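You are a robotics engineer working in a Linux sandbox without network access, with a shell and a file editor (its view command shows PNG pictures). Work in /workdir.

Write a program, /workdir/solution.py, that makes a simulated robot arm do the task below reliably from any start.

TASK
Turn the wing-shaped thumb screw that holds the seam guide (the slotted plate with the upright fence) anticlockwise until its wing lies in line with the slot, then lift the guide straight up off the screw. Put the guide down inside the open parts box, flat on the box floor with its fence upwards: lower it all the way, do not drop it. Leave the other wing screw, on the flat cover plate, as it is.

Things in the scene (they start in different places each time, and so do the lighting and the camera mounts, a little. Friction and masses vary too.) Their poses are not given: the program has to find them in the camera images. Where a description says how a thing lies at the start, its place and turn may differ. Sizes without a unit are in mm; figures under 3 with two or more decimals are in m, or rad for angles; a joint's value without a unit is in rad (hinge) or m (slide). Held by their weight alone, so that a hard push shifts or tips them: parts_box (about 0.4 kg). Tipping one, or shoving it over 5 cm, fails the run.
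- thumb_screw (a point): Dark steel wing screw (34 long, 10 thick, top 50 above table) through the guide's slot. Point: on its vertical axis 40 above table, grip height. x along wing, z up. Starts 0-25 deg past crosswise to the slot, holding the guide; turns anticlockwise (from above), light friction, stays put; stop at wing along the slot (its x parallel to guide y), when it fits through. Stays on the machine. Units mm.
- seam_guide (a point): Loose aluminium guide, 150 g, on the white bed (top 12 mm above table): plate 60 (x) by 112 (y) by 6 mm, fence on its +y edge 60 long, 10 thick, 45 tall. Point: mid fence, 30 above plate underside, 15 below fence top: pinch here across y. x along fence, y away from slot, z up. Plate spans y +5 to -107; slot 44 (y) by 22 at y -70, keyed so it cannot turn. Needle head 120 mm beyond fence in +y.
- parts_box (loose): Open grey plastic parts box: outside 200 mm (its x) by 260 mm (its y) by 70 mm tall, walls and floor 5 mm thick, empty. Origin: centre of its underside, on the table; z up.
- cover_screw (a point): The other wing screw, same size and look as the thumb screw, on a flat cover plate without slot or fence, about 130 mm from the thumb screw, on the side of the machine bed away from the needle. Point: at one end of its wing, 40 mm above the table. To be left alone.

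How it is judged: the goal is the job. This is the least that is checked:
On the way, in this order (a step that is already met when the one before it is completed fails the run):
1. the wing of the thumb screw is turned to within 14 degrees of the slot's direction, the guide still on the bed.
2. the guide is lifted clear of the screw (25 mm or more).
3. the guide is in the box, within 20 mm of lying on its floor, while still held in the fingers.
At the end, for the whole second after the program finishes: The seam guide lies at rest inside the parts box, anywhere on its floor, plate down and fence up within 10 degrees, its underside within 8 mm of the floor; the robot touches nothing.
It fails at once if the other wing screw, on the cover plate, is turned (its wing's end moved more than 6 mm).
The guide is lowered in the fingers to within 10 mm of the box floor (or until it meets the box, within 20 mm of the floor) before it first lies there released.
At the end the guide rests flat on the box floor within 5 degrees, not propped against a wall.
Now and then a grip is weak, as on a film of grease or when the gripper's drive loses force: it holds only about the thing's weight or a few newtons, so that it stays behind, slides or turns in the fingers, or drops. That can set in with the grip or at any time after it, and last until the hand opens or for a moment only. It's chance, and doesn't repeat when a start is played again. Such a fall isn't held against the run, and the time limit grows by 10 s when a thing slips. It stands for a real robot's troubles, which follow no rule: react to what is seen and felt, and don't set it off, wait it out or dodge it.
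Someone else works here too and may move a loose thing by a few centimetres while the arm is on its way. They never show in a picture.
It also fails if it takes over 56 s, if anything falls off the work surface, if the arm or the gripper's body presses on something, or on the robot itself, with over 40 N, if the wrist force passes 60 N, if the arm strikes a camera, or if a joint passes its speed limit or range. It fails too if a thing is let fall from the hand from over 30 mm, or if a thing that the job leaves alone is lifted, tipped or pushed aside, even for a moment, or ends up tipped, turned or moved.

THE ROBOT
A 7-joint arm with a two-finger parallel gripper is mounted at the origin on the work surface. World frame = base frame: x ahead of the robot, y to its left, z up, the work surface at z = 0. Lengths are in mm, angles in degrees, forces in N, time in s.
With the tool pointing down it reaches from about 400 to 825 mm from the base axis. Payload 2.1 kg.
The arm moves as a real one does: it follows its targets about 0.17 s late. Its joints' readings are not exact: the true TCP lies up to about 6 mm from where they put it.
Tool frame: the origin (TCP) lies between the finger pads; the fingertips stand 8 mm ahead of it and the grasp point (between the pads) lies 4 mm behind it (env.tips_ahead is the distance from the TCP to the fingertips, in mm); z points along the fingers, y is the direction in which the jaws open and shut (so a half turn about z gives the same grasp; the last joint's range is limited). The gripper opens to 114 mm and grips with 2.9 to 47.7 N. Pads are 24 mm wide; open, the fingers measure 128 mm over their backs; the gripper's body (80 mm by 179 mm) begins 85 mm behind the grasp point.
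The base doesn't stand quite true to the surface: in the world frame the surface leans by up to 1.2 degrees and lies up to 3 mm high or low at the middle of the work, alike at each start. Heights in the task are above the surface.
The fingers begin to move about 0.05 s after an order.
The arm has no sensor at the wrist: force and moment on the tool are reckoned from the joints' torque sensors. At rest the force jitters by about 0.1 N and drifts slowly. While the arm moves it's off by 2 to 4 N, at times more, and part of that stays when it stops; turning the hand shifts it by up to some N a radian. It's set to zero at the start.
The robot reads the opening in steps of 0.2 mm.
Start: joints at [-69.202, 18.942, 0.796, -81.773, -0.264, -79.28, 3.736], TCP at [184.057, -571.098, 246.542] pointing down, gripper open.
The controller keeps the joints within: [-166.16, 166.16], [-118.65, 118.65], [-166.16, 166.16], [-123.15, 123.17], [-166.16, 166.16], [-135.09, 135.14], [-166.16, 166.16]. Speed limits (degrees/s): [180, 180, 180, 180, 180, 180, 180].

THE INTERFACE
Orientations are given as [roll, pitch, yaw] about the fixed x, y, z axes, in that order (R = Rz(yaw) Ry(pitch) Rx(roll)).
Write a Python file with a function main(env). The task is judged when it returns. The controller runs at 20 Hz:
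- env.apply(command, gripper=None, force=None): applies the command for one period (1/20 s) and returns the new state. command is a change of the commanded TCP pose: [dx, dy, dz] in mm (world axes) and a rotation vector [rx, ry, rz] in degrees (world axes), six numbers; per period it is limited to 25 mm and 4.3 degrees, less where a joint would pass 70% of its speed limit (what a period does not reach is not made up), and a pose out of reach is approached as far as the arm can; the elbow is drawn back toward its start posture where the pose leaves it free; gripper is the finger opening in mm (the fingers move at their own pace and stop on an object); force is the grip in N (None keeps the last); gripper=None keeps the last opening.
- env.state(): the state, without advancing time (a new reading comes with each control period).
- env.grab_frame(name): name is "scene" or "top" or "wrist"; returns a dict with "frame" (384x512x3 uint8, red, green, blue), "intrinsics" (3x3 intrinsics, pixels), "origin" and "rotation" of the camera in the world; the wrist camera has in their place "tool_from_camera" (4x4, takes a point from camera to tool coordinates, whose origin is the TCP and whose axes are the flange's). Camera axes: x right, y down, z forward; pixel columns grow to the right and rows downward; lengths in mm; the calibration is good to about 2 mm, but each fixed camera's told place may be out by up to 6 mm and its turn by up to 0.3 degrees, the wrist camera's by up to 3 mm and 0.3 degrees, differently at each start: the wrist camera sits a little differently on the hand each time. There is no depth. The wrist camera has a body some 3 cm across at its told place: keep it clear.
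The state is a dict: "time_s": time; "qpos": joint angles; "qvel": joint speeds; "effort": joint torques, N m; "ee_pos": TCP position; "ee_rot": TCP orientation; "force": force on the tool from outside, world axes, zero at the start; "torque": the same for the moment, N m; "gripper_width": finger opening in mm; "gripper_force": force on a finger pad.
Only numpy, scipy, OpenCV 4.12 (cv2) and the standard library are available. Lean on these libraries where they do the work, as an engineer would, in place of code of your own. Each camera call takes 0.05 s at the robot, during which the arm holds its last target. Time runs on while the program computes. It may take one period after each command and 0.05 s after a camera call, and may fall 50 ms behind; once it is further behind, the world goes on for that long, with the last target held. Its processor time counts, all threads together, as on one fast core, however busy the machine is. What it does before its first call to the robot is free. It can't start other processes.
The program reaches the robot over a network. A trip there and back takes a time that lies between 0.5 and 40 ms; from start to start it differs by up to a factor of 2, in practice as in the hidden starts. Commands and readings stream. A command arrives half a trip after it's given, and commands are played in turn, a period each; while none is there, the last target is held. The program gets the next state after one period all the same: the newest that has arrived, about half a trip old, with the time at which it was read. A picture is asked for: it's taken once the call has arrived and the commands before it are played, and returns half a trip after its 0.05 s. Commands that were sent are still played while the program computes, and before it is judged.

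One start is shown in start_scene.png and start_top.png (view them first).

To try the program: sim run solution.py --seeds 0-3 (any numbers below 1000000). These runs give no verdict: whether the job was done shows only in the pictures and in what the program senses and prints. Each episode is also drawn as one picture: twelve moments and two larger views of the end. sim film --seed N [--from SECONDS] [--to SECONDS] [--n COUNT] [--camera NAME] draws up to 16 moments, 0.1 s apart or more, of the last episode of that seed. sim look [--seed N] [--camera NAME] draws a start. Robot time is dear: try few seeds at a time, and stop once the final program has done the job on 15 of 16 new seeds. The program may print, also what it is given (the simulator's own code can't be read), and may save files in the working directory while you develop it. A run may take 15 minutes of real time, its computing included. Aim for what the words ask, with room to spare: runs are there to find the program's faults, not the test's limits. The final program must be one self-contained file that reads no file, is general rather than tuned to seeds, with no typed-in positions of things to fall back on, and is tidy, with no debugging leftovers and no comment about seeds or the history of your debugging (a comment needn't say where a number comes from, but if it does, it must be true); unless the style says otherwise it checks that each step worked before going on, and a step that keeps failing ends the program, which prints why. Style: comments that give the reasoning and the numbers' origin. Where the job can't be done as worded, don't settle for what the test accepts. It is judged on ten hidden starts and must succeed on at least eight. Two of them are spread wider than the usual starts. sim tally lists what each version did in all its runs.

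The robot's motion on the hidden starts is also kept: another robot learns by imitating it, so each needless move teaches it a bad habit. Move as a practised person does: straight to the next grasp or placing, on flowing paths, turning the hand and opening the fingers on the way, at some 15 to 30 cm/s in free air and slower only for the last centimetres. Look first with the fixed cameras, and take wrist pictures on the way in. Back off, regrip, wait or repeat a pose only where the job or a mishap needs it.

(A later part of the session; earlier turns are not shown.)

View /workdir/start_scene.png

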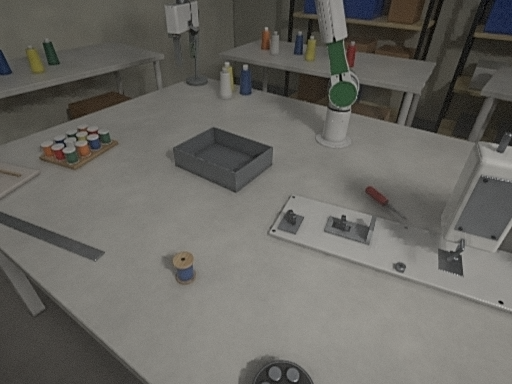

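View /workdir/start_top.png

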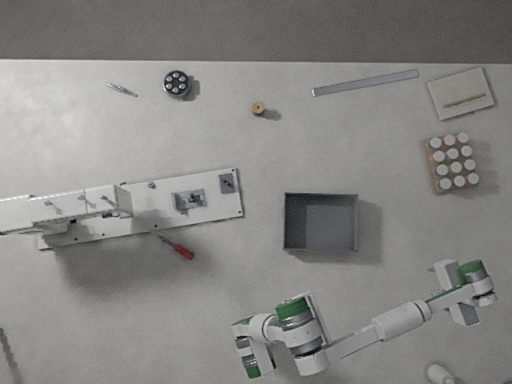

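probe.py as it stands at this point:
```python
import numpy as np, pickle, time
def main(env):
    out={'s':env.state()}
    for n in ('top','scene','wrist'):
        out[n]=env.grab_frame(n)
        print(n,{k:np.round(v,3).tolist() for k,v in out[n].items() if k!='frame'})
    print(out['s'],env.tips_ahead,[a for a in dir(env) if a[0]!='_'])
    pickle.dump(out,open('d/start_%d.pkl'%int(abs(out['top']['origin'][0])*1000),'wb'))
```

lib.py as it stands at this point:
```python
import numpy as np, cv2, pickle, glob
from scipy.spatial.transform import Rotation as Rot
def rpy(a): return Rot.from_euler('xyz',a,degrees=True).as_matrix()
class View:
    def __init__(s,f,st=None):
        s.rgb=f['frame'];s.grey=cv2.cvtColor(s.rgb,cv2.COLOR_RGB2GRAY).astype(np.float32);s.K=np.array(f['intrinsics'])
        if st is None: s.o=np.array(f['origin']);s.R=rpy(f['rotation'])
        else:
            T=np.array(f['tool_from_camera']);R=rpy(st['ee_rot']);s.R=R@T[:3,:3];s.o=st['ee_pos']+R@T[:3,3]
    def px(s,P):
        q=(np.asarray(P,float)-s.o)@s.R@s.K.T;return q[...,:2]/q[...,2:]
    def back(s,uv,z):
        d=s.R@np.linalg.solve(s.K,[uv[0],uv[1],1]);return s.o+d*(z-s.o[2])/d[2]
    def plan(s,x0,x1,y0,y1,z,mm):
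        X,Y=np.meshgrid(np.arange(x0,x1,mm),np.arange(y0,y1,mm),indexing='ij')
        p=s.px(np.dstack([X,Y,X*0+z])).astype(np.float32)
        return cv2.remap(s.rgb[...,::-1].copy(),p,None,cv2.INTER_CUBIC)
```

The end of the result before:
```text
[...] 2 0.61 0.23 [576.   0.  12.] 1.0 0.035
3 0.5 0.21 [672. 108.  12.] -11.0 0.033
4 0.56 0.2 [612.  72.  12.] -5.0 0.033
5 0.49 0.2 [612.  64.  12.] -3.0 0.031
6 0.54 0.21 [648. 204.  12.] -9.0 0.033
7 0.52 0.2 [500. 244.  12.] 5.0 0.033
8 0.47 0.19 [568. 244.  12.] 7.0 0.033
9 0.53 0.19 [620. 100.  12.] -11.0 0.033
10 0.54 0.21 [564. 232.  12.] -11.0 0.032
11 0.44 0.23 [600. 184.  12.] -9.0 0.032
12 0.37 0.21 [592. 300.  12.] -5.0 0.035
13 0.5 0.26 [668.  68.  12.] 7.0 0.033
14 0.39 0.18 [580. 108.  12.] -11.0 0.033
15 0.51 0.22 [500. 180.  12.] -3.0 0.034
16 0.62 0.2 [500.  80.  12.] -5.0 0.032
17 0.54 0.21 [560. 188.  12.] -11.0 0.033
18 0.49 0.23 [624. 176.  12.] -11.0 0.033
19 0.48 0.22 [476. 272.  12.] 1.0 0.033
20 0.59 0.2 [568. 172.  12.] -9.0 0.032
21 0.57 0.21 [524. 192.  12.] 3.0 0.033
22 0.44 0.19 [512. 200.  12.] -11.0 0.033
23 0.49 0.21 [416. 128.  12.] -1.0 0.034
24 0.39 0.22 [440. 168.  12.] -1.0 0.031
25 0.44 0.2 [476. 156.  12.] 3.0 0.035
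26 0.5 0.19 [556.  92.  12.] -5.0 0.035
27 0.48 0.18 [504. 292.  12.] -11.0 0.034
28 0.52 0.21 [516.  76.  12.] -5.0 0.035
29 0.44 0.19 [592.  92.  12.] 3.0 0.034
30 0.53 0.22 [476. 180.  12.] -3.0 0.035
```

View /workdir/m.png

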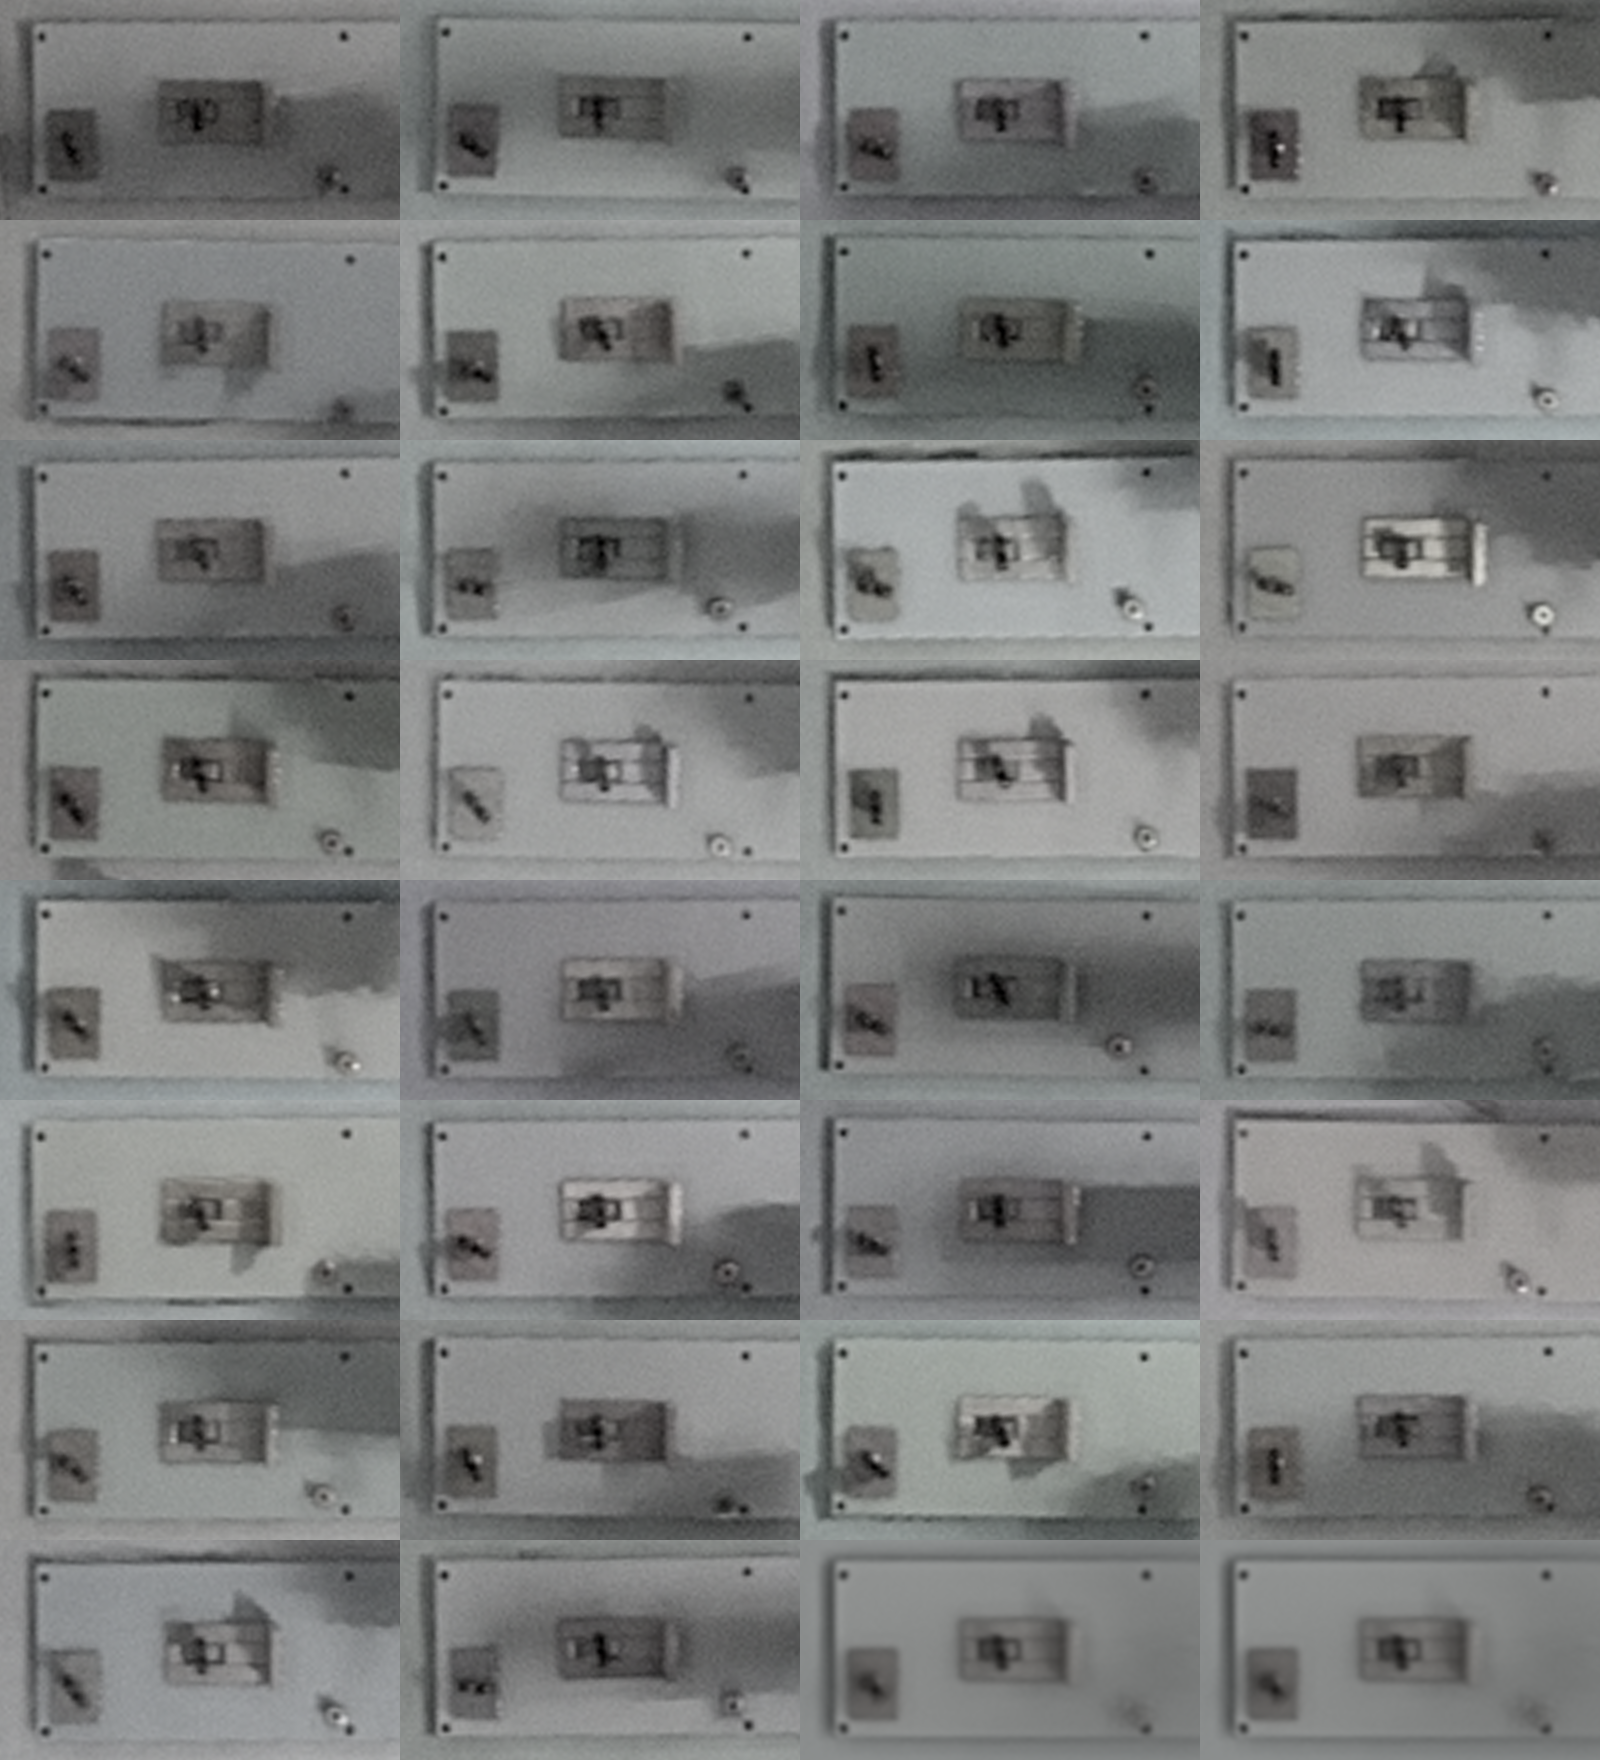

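```bash
cd /workdir; (cat lib.py; sed -e '1d' -e '/^if __name__/,$d' coarse.py; cat <<'E'
def main(env):
    s=env.state();out={'top':env.grab_frame('top'),'scene':env.grab_frame('scene'),'w':[(env.grab_frame('wrist'),s,s)],'log':[]}
    _,p,a,_=find_bed(View(out['top']));out['p']=p;out['a']=a;print(p,a)
    cp=s['ee_pos'].copy();cR=Rot.from_euler('xyz',s['ee_rot'],degrees=True)
    def go(q,yaw,T,g):
        nonlocal cp,cR
        R=Rot.from_euler('xyz',[180,0,yaw],degrees=True);d=np.r_[q-cp,(R*cR.inv()).as_rotvec(degrees=True)]
        u=np.linspace(0,1,int(T*20)+1);u=np.r_[np.diff(3*u**2-2*u**3),np.zeros(8)]
        for k in u:
            st=env.apply(d*k,gripper=g);cp=cp+d[:3]*k;out['log'].append((cp,st))
        cR=R;f=env.grab_frame('wrist');s2=env.state();out['w'].append((f,st,s2));print(st['time_s'],s2['time_s'],(st['ee_pos']-cp).round(2),st['ee_rot'].round(2),yaw,st['force'].round(1),st['gripper_width'],st['qpos'].round())
    P=lambda x,y,z:np.r_[p[:2],0]+rz(a)@[x,y,z]
    go(P(0,-60,170),a,3.2,60)
    go(P(0,0,110),a,.7,44)
    go(P(0,0,75),a,.5,44)
    out['top2']=env.grab_frame('top');out['scene2']=env.grab_frame('scene')
    go(P(0,0,75),a+90,1.8,30)
    pickle.dump(out,open('d/p_%d.pkl'%int(abs(out['top']['origin'][0])*1000),'wb'))
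E
) > probe.py; sim run probe.py --seeds 0-2; python3 -c "
from lib import *
r=[]
for f in sorted(glob.glob('d/p_*')):
  d=pickle.load(open(f,'rb'));r.append(np.vstack([w[0]['frame'][...,::-1] for w in d['w'][1:]]+[d['scene2']['frame'][...,::-1]]))
cv2.imwrite('m.png',np.hstack(r))"
```

View /workdir/m.png

```text
seed 0: ran (9.68 s)
  peaks (forces smoothed over 0.04 s; joint_speed as a share of its limit): {'wrist_N': 1.13, 'joint_speed': 0.39}
  printed:
    [660. 192.  12.] -11.0
    3.7833 3.85 [-1.8  -4.23  2.22] [179.68  -0.46 -11.15] -11.0 [-10.2  -3.2  -1.2] 59.976 [  0.  26.  21. -82. -10. -73.  33.]
    4.95 5.0167 [-1.14 -3.58  2.56] [179.75  -0.54 -11.1 ] -11.0 [-9.5 -2.4 -0.7] 44.064 [  9.  32.  15. -81.  -9. -68.  36.]
    5.9167 5.975 [-1.91 -3.52  2.13] [179.7   -0.43 -11.07] -11.0 [-8.3 -3.1 -0.1] 44.064 [ 12.  34.  11. -82.  -7. -65.  35.]
    8.3083 8.375 [-3.34 -5.06  0.05] [179.99  -0.25  78.95] 79.0 [ -8.2 -15.8   0.2] 29.988 [  6.  33.  18. -84. -11. -65. -52.]
seed 1: ran (9.65 s)
  peaks (forces smoothed over 0.04 s; joint_speed as a share of its limit): {'wrist_N': 1.07, 'joint_speed': 0.41}
  printed:
    [464. 140.  12.] 11.0
    3.7833 3.8417 [-1.65 -3.99  2.15] [179.67  -0.47  10.89] 11.0 [ 1.9  9.3 -1.1] 59.976 [  -4.    5.   19. -109.   -2.  -66.    5.]
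    4.9417 5.0083 [-2.44 -4.16  1.47] [179.67  -0.39  10.89] 11.0 [2.7 8.2 1.2] 44.064 [   9.    9.   14. -112.   -3.  -58.   13.]
    5.9083 5.9667 [-2.46 -3.89  1.94] [179.68  -0.35  10.93] 11.0 [1.2 8.6 1. ] 44.064 [  14.   13.    9. -114.   -3.  -54.   13.]
    8.2917 8.35 [-2.32 -3.81  1.79] [179.76  -0.44 101.  ] 101.0 [-6.  10.7  1. ] 29.988 [  13.   13.    9. -114.   -2.  -54.  -78.]
seed 2: ran (9.65 s)
  peaks (forces smoothed over 0.04 s; joint_speed as a share of its limit): {'wrist_N': 1.24, 'joint_speed': 0.4}
  printed:
    [560.  56.  12.] -9.0
    3.775 3.8333 [-1.65 -3.96  2.17] [179.7   -0.48  -9.12] -9.0 [-0.2  0.4  1. ] 59.976 [-11.  13.  17. -99.  -5. -68.  16.]
    4.9333 5.0 [-2.67 -4.    1.41] [179.66  -0.38  -9.1 ] -9.0 [0.9 1.4 0.7] 44.064 [  -0.   18.   12. -101.   -5.  -61.   22.]
    5.9 5.9667 [-2.32 -3.57  2.08] [179.69  -0.37  -9.08] -9.0 [-0.5  1.8  1.6] 44.064 [   3.   21.    8. -102.   -4.  -57.   22.]
    8.2833 8.35 [-3.04 -3.75  0.41] [179.92  -0.4   81.  ] 81.0 [-3.1  2.3  0.2] 29.988 [  -2.   20.   13. -103.   -5.  -57.  -68.]
seed 0 drawn, picture: /workdir/pics/film_5_0.png
seed 1 drawn, picture: /workdir/pics/film_5_1.png
seed 2 drawn, picture: /workdir/pics/film_5_2.png
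3 run
```

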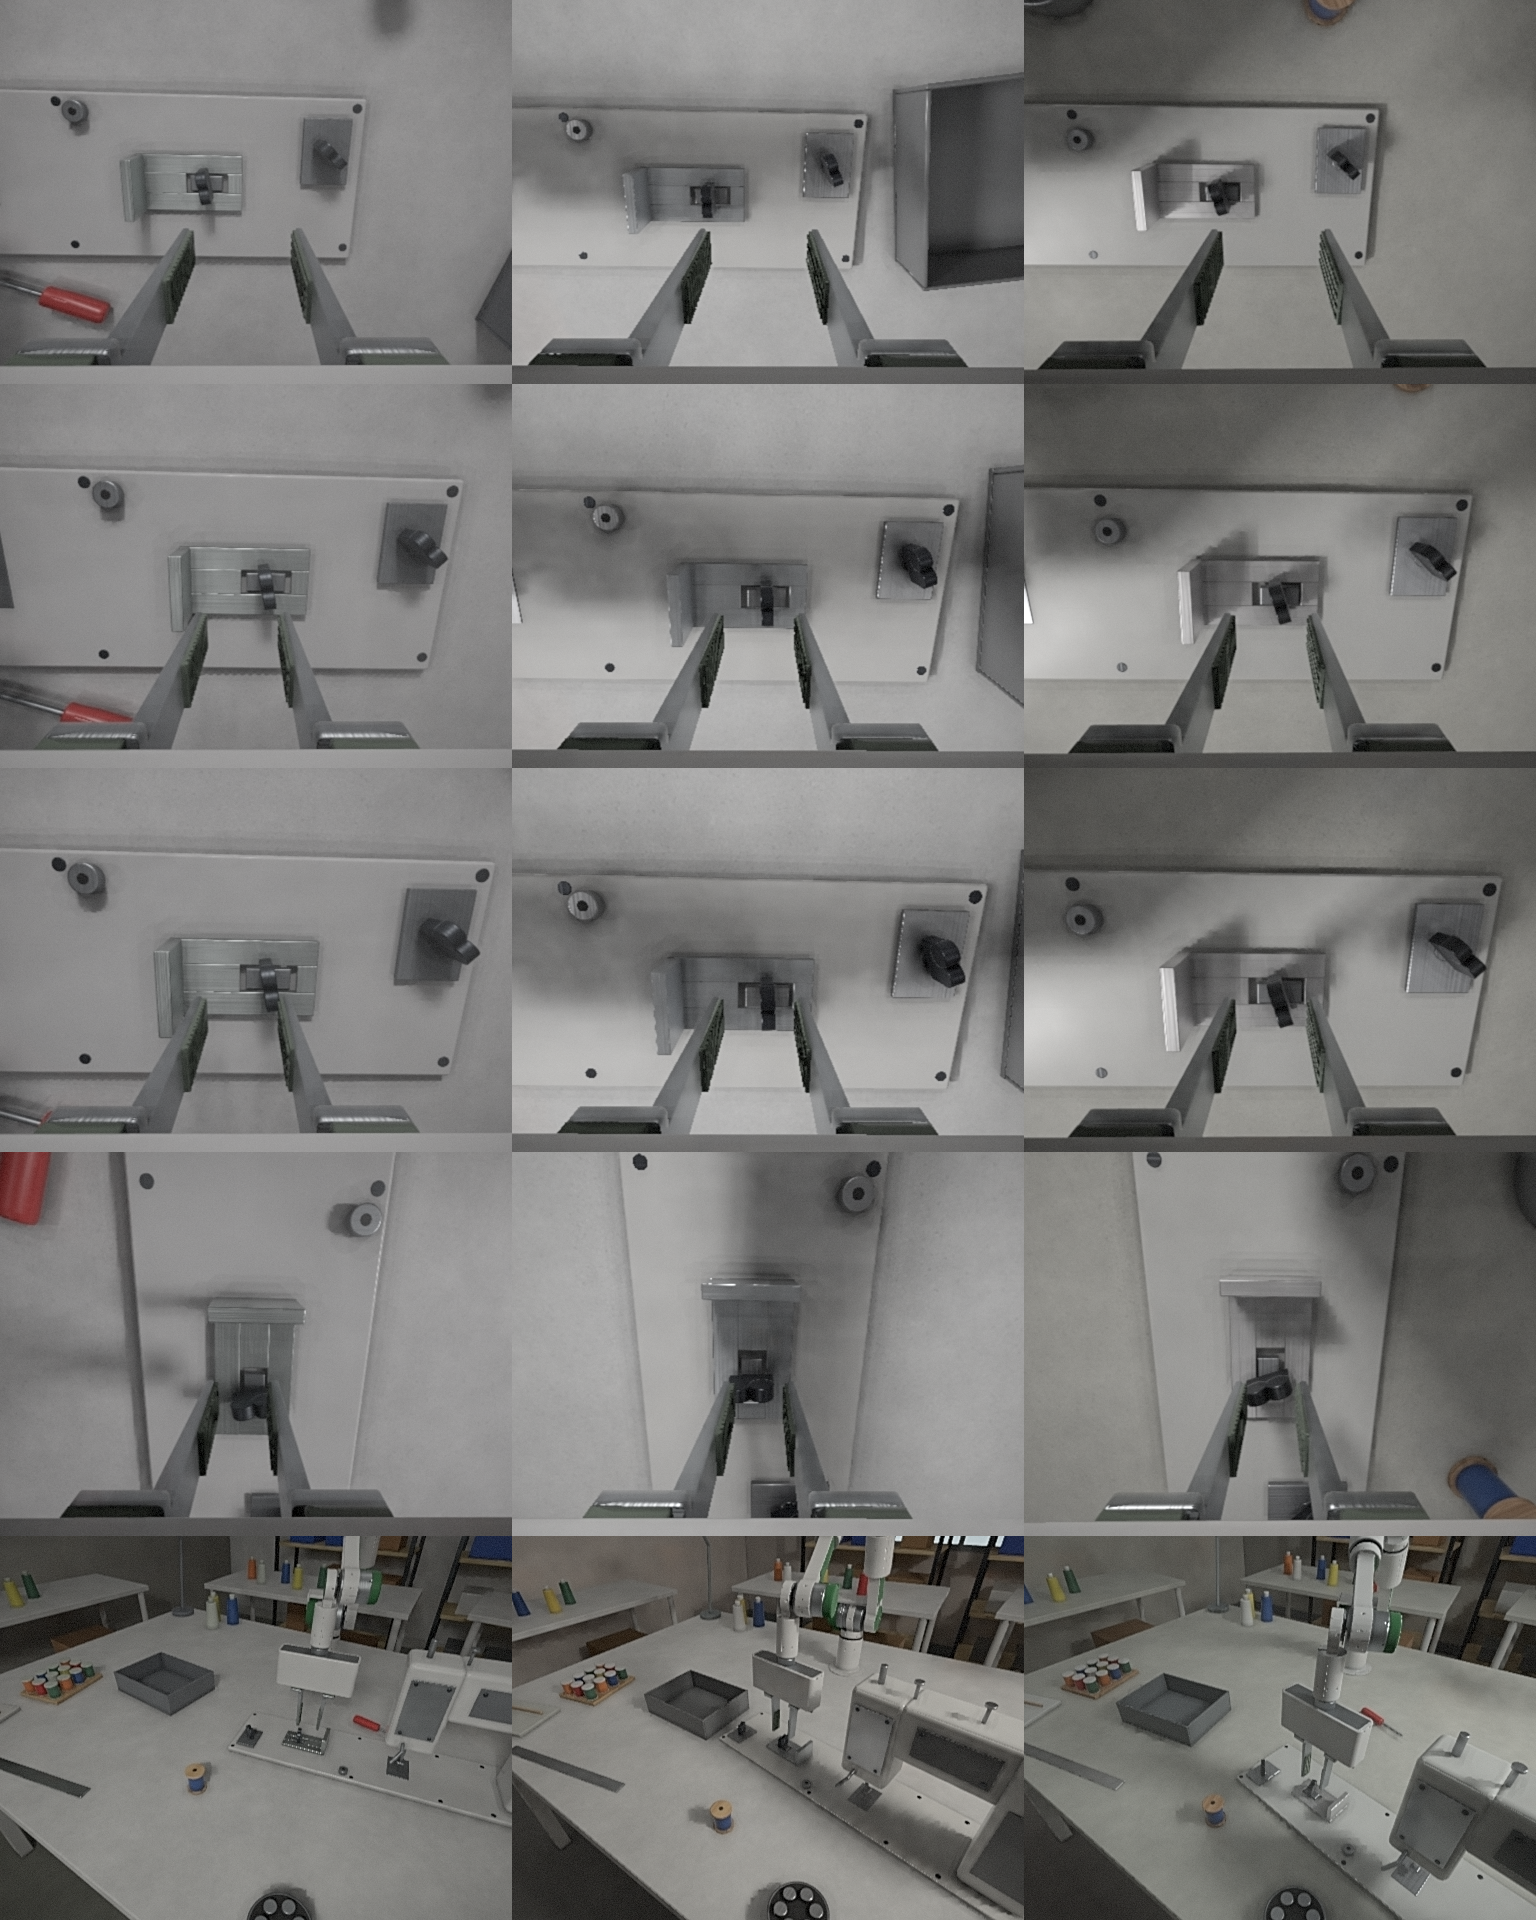

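```bash
cd /workdir; python3 -c "
from lib import *
r=[]
for f in sorted(glob.glob('d/p_*')):
  d=pickle.load(open(f,'rb'));r.append(np.hstack([d['w'][3][0]['frame'][160:340,130:330,::-1],d['w'][4][0]['frame'][160:340,150:350,::-1]]))
  print([ (round(s['time_s'],2),(s['ee_pos']-c).round(1).tolist()) for c,s in d['log'][:3]])
cv2.imwrite('m.png',cv2.resize(np.vstack(r),None,fx=4,fy=4,interpolation=cv2.INTER_CUBIC))
for c,s in d['log'][50:125]: print(round(s['time_s'],3),c.round(1),(s['ee_pos']-c-[-1.65,-3.47,2.14]).round(1),s['force'].round(1),s['torque'].round(2),s['gripper_width'])
"
```

View /workdir/m.png

```text
[(0.23, [-0.2, -0.5, 0.1]), (0.28, [-0.8, -1.9, 0.3]), (0.33, [-1.9, -4.1, 0.8])]
[(0.23, [-0.3, -0.4, 0.1]), (0.28, [-1.0, -1.6, 0.3]), (0.33, [-2.4, -3.6, 0.7])]
[(0.23, [-0.3, -0.5, 0.1]), (0.28, [-1.3, -2.0, 0.2]), (0.33, [-3.0, -4.5, 0.7])]
2.733 [599.   58.1 178. ] [-29.  -40.5   5.2] [-7.7 -2.5 -1.4] [-0.51  1.39  0.21] 59.976
2.783 [605.8  68.4 176.9] [-27.9 -38.9   5. ] [-8.1 -1.8 -1.6] [-0.35  1.49  0.26] 59.976
2.833 [612.2  78.1 175.8] [-26.7 -37.6   4.8] [-8.2 -2.1 -0.8] [-0.43  1.45  0.26] 59.976
2.883 [618.2  87.1 174.9] [-25.4 -36.5   4.5] [-7.8 -2.3 -0.5] [-0.38  1.36  0.25] 59.976
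2.933 [623.7  95.4 174. ] [-23.9 -35.    4.3] [-7.6 -2.  -0.5] [-0.33  1.32  0.25] 59.976
2.983 [628.7 103.  173.2] [-22.3 -32.3   4. ] [-9.1 -2.3 -0.9] [-0.43  1.6   0.31] 59.976
3.033 [633.2 109.8 172.5] [-20.7 -29.4   3.8] [-7.6 -2.4 -0.8] [-0.4   1.34  0.25] 59.976
3.083 [637.1 115.8 171.8] [-19.  -26.6   3.5] [-8.4 -2.8 -0.8] [-0.51  1.5   0.28] 59.976
3.133 [640.5 120.9 171.3] [-17.3 -23.2   3.2] [-8.9 -4.2 -1. ] [-0.77  1.54  0.26] 59.976
3.183 [643.4 125.2 170.8] [-15.5 -19.4   2.9] [-9.2 -3.4 -0.5] [-0.6   1.57  0.29] 59.976
3.233 [645.6 128.6 170.5] [-13.6 -16.1   2.6] [-8.8 -3.3 -0.5] [-0.55  1.51  0.28] 59.976
3.283 [647.2 131.1 170.2] [-11.3 -13.    2.3] [-9.5 -2.6 -0.3] [-0.45  1.63  0.33] 59.976
3.333 [648.2 132.6 170.1] [-8.9 -9.9  1.9] [-9.3 -2.8 -0.7] [-0.5   1.62  0.32] 59.976
3.383 [648.6 133.1 170. ] [-6.4 -6.8  1.4] [-9.  -3.2 -0.4] [-0.55  1.54  0.3 ] 59.976
3.433 [648.6 133.1 170. ] [-4.2 -4.1  1. ] [-10.1  -3.1  -1.2] [-0.6   1.77  0.36] 59.976
3.483 [648.6 133.1 170. ] [-2.6 -2.5  0.6] [-10.4  -2.3   0.1] [-0.4   1.78  0.38] 59.976
3.533 [648.6 133.1 170. ] [-1.6 -1.7  0.4] [-10.3  -1.9  -0.5] [-0.35  1.79  0.39] 59.976
3.583 [648.6 133.1 170. ] [-1.  -1.2  0.3] [-10.3  -2.5  -0.5] [-0.42  1.78  0.38] 59.976
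3.633 [648.6 133.1 170. ] [-0.6 -1.   0.2] [-10.3  -3.2  -1.3] [-0.57  1.76  0.36] 59.976
3.683 [648.6 133.1 170. ] [-0.3 -0.9  0.1] [-10.2  -2.7  -1. ] [-0.52  1.77  0.37] 59.976
3.733 [648.6 133.1 170. ] [-0.2 -0.8  0.1] [-10.1  -2.8  -1.3] [-0.52  1.76  0.37] 59.976
3.783 [648.6 133.1 170. ] [-0.1 -0.8  0.1] [-10.2  -3.2  -1.2] [-0.53  1.77  0.36] 59.976
3.9 [648.7 134.  169.1] [-0.4 -1.4  0.9] [-10.1  -3.3  -1.1] [-0.56  1.75  0.36] 59.976
3.95 [649.2 136.4 166.7] [-0.8 -3.8  3.3] [-10.3  -3.1  -0.9] [-0.55  1.79  0.37] 58.548
4.0 [649.9 140.1 162.9] [-1.6 -7.2  6.7] [-10.5  -2.7  -0.5] [-0.48  1.78  0.38] 53.652
4.05 [650.8 144.8 158.1] [ -2.7 -11.2  10.5] [-9.8 -2.5 -0.5] [-0.4   1.69  0.36] 47.94
4.1 [651.9 150.3 152.5] [ -4.2 -15.2  13.9] [-10.2  -3.7   0.1] [-0.55  1.67  0.33] 45.288000000000004
4.15 [653.1 156.3 146.4] [ -4.  -18.3  16.8] [-9.1 -2.4  0.4] [-0.38  1.52  0.33] 44.471999999999994
4.2 [654.3 162.6 140. ] [ -4.1 -21.   19. ] [-9.3 -3.1  0.5] [-0.46  1.59  0.34] 44.268
4.25 [655.5 168.8 133.6] [ -4.1 -22.6  20.3] [-7.7 -4.3  0.7] [-0.65  1.32  0.25] 44.064
4.3 [656.7 174.8 127.5] [ -4.2 -22.4  20.7] [-8.4 -3.5 -1.3] [-0.63  1.48  0.28] 44.064
4.35 [657.7 180.3 121.9] [ -4.3 -21.3  20.4] [-9.6 -4.6 -1.6] [-0.79  1.68  0.32] 44.064
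4.4 [658.6 185.  117.1] [ -4.3 -18.8  19.1] [-9.5 -3.6 -0.7] [-0.65  1.6   0.32] 44.064
4.45 [659.4 188.7 113.3] [ -4.4 -14.9  17. ] [-8.7 -3.8 -0.7] [-0.7   1.49  0.28] 44.064
4.5 [659.8 191.1 110.9] [-3.9 -9.7 14. ] [-9.  -4.1 -0.1] [-0.69  1.55  0.31] 44.064
4.55 [660. 192. 110.] [-2.7 -3.7 10. ] [-9.4 -2.3 -0.6] [-0.51  1.62  0.32] 44.064
4.6 [660. 192. 110.] [-1.1 -0.   6.3] [-9.  -2.6 -0.1] [-0.51  1.6   0.34] 44.064
4.65 [660. 192. 110.] [-0.9  0.8  3.6] [-9.9 -3.3 -0.6] [-0.6   1.71  0.36] 44.064
4.7 [660. 192. 110.] [-0.3  1.   2. ] [-9.6 -2.5  0.2] [-0.42  1.62  0.35] 44.064
4.75 [660. 192. 110.] [0.  0.9 1.2] [-9.4 -3.2  0. ] [-0.5   1.62  0.34] 44.064
4.8 [660. 192. 110.] [0.3 0.6 0.8] [-9.6 -2.7 -0.4] [-0.46  1.66  0.35] 44.064
4.85 [660. 192. 110.] [0.4 0.3 0.6] [-9.5 -3.1 -0.3] [-0.5   1.63  0.35] 44.064
4.9 [660. 192. 110.] [0.5 0.  0.5] [-9.5 -2.6 -0.5] [-0.46  1.65  0.35] 44.064
4.95 [660. 192. 110.] [ 0.5 -0.1  0.4] [-9.5 -2.4 -0.7] [-0.44  1.65  0.34] 44.064
5.067 [660. 192. 109.] [ 0.4 -0.3  1.3] [-9.6 -2.8 -0.5] [-0.46  1.64  0.35] 44.064
5.117 [660.  192.  106.4] [ 0.3 -0.2  3.8] [-9.8 -2.8 -0.4] [-0.48  1.67  0.35] 44.064
5.167 [660.  192.  102.4] [ 0.4 -0.2  7.3] [-10.1  -3.5   0.2] [-0.53  1.71  0.36] 44.064
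5.217 [660.  192.   97.7] [ 0.6 -0.2 11.1] [-9.9 -3.3  0.8] [-0.51  1.67  0.35] 44.064
5.267 [660.  192.   92.5] [ 0.8 -0.1 14.7] [-9.3 -3.4  0.6] [-0.52  1.6   0.32] 44.064
5.317 [660.  192.   87.3] [ 1.3 -0.1 17.4] [-8.8 -2.7 -0.7] [-0.47  1.51  0.32] 44.064
5.367 [660.  192.   82.6] [ 1.7  0.2 18.1] [-9.3 -2.4  1. ] [-0.36  1.6   0.35] 44.064
5.417 [660.  192.   78.6] [ 1.8  0.4 17.1] [-9.5 -3.2  0.1] [-0.53  1.61  0.33] 44.064
5.467 [660. 192.  76.] [ 1.4  0.4 14.7] [-9.3 -2.4  0.4] [-0.37  1.56  0.34] 44.064
5.517 [660. 192.  75.] [ 1.   0.3 10.9] [-8.9 -3.6 -0.2] [-0.57  1.47  0.28] 44.064
5.567 [660. 192.  75.] [0.6 0.2 6.9] [-9.1 -3.  -0.3] [-0.47  1.54  0.33] 44.064
5.617 [660. 192.  75.] [0.3 0.1 4. ] [-9.8 -2.6  0. ] [-0.44  1.66  0.36] 44.064
5.667 [660. 192.  75.] [0.2 0.1 2.3] [-8.6 -3.   0.1] [-0.48  1.46  0.3 ] 44.064
5.717 [660. 192.  75.] [0.2 0.1 1.3] [-8.5 -3.3 -0.6] [-0.58  1.44  0.28] 44.064
5.767 [660. 192.  75.] [0.2 0.1 0.8] [-8.8 -3.  -0.1] [-0.49  1.5   0.3 ] 44.064
5.817 [660. 192.  75.] [0.1 0.1 0.5] [-8.8 -2.6 -0.1] [-0.44  1.53  0.32] 44.064
5.867 [660. 192.  75.] [-0.   0.   0.2] [-8.5 -2.5  0.1] [-0.41  1.44  0.31] 44.064
5.917 [660. 192.  75.] [-0.3 -0.  -0. ] [-8.3 -3.1 -0.1] [-0.53  1.45  0.29] 44.064
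6.158 [660. 192.  75.] [-1.  -0.3 -0.8] [-8.5 -2.2 -0.6] [-0.4   1.46  0.31] 44.064
6.208 [660. 192.  75.] [-1.1 -0.3 -0.8] [-8.3 -2.5 -0.6] [-0.44  1.41  0.3 ] 42.431999999999995
6.258 [660. 192.  75.] [-1.2 -0.3 -0.9] [-8.3 -2.6 -0.9] [-0.46  1.43  0.3 ] 37.536
6.308 [660. 192.  75.] [-1.2 -0.4 -1. ] [-8.6 -2.2 -0.6] [-0.36  1.45  0.31] 32.844
6.358 [660. 192.  75.] [-1.2 -0.3 -0.9] [-8.2 -2.5 -0.3] [-0.4  1.4  0.3] 31.008
6.408 [660. 192.  75.] [-1.  -0.3 -0.9] [-8.4 -3.   0. ] [-0.51  1.44  0.3 ] 30.396
6.458 [660. 192.  75.] [-1.  -0.2 -0.9] [-9.3 -2.8  0.1] [-0.44  1.56  0.34] 30.192
6.508 [660. 192.  75.] [-0.8 -0.1 -0.9] [-9.9 -3.5  0.3] [-0.54  1.64  0.36] 29.988
6.558 [660. 192.  75.] [-0.5  0.2 -0.8] [-10.2  -3.8  -0.6] [-0.6   1.73  0.38] 29.988
6.608 [660. 192.  75.] [-0.1  0.4 -0.8] [-10.   -3.8  -0.5] [-0.67  1.73  0.39] 29.988
6.658 [660. 192.  75.] [ 0.5  0.7 -0.8] [-9.7 -3.2 -0.2] [-0.55  1.69  0.4 ] 29.988
6.708 [660. 192.  75.] [ 1.   0.9 -0.9] [-9.7 -3.8 -0.5] [-0.65  1.66  0.41] 29.988
6.758 [660. 192.  75.] [ 1.3  1.  -1.4] [-11.7  -4.7  -0.4] [-0.79  2.02  0.5 ] 29.988
```

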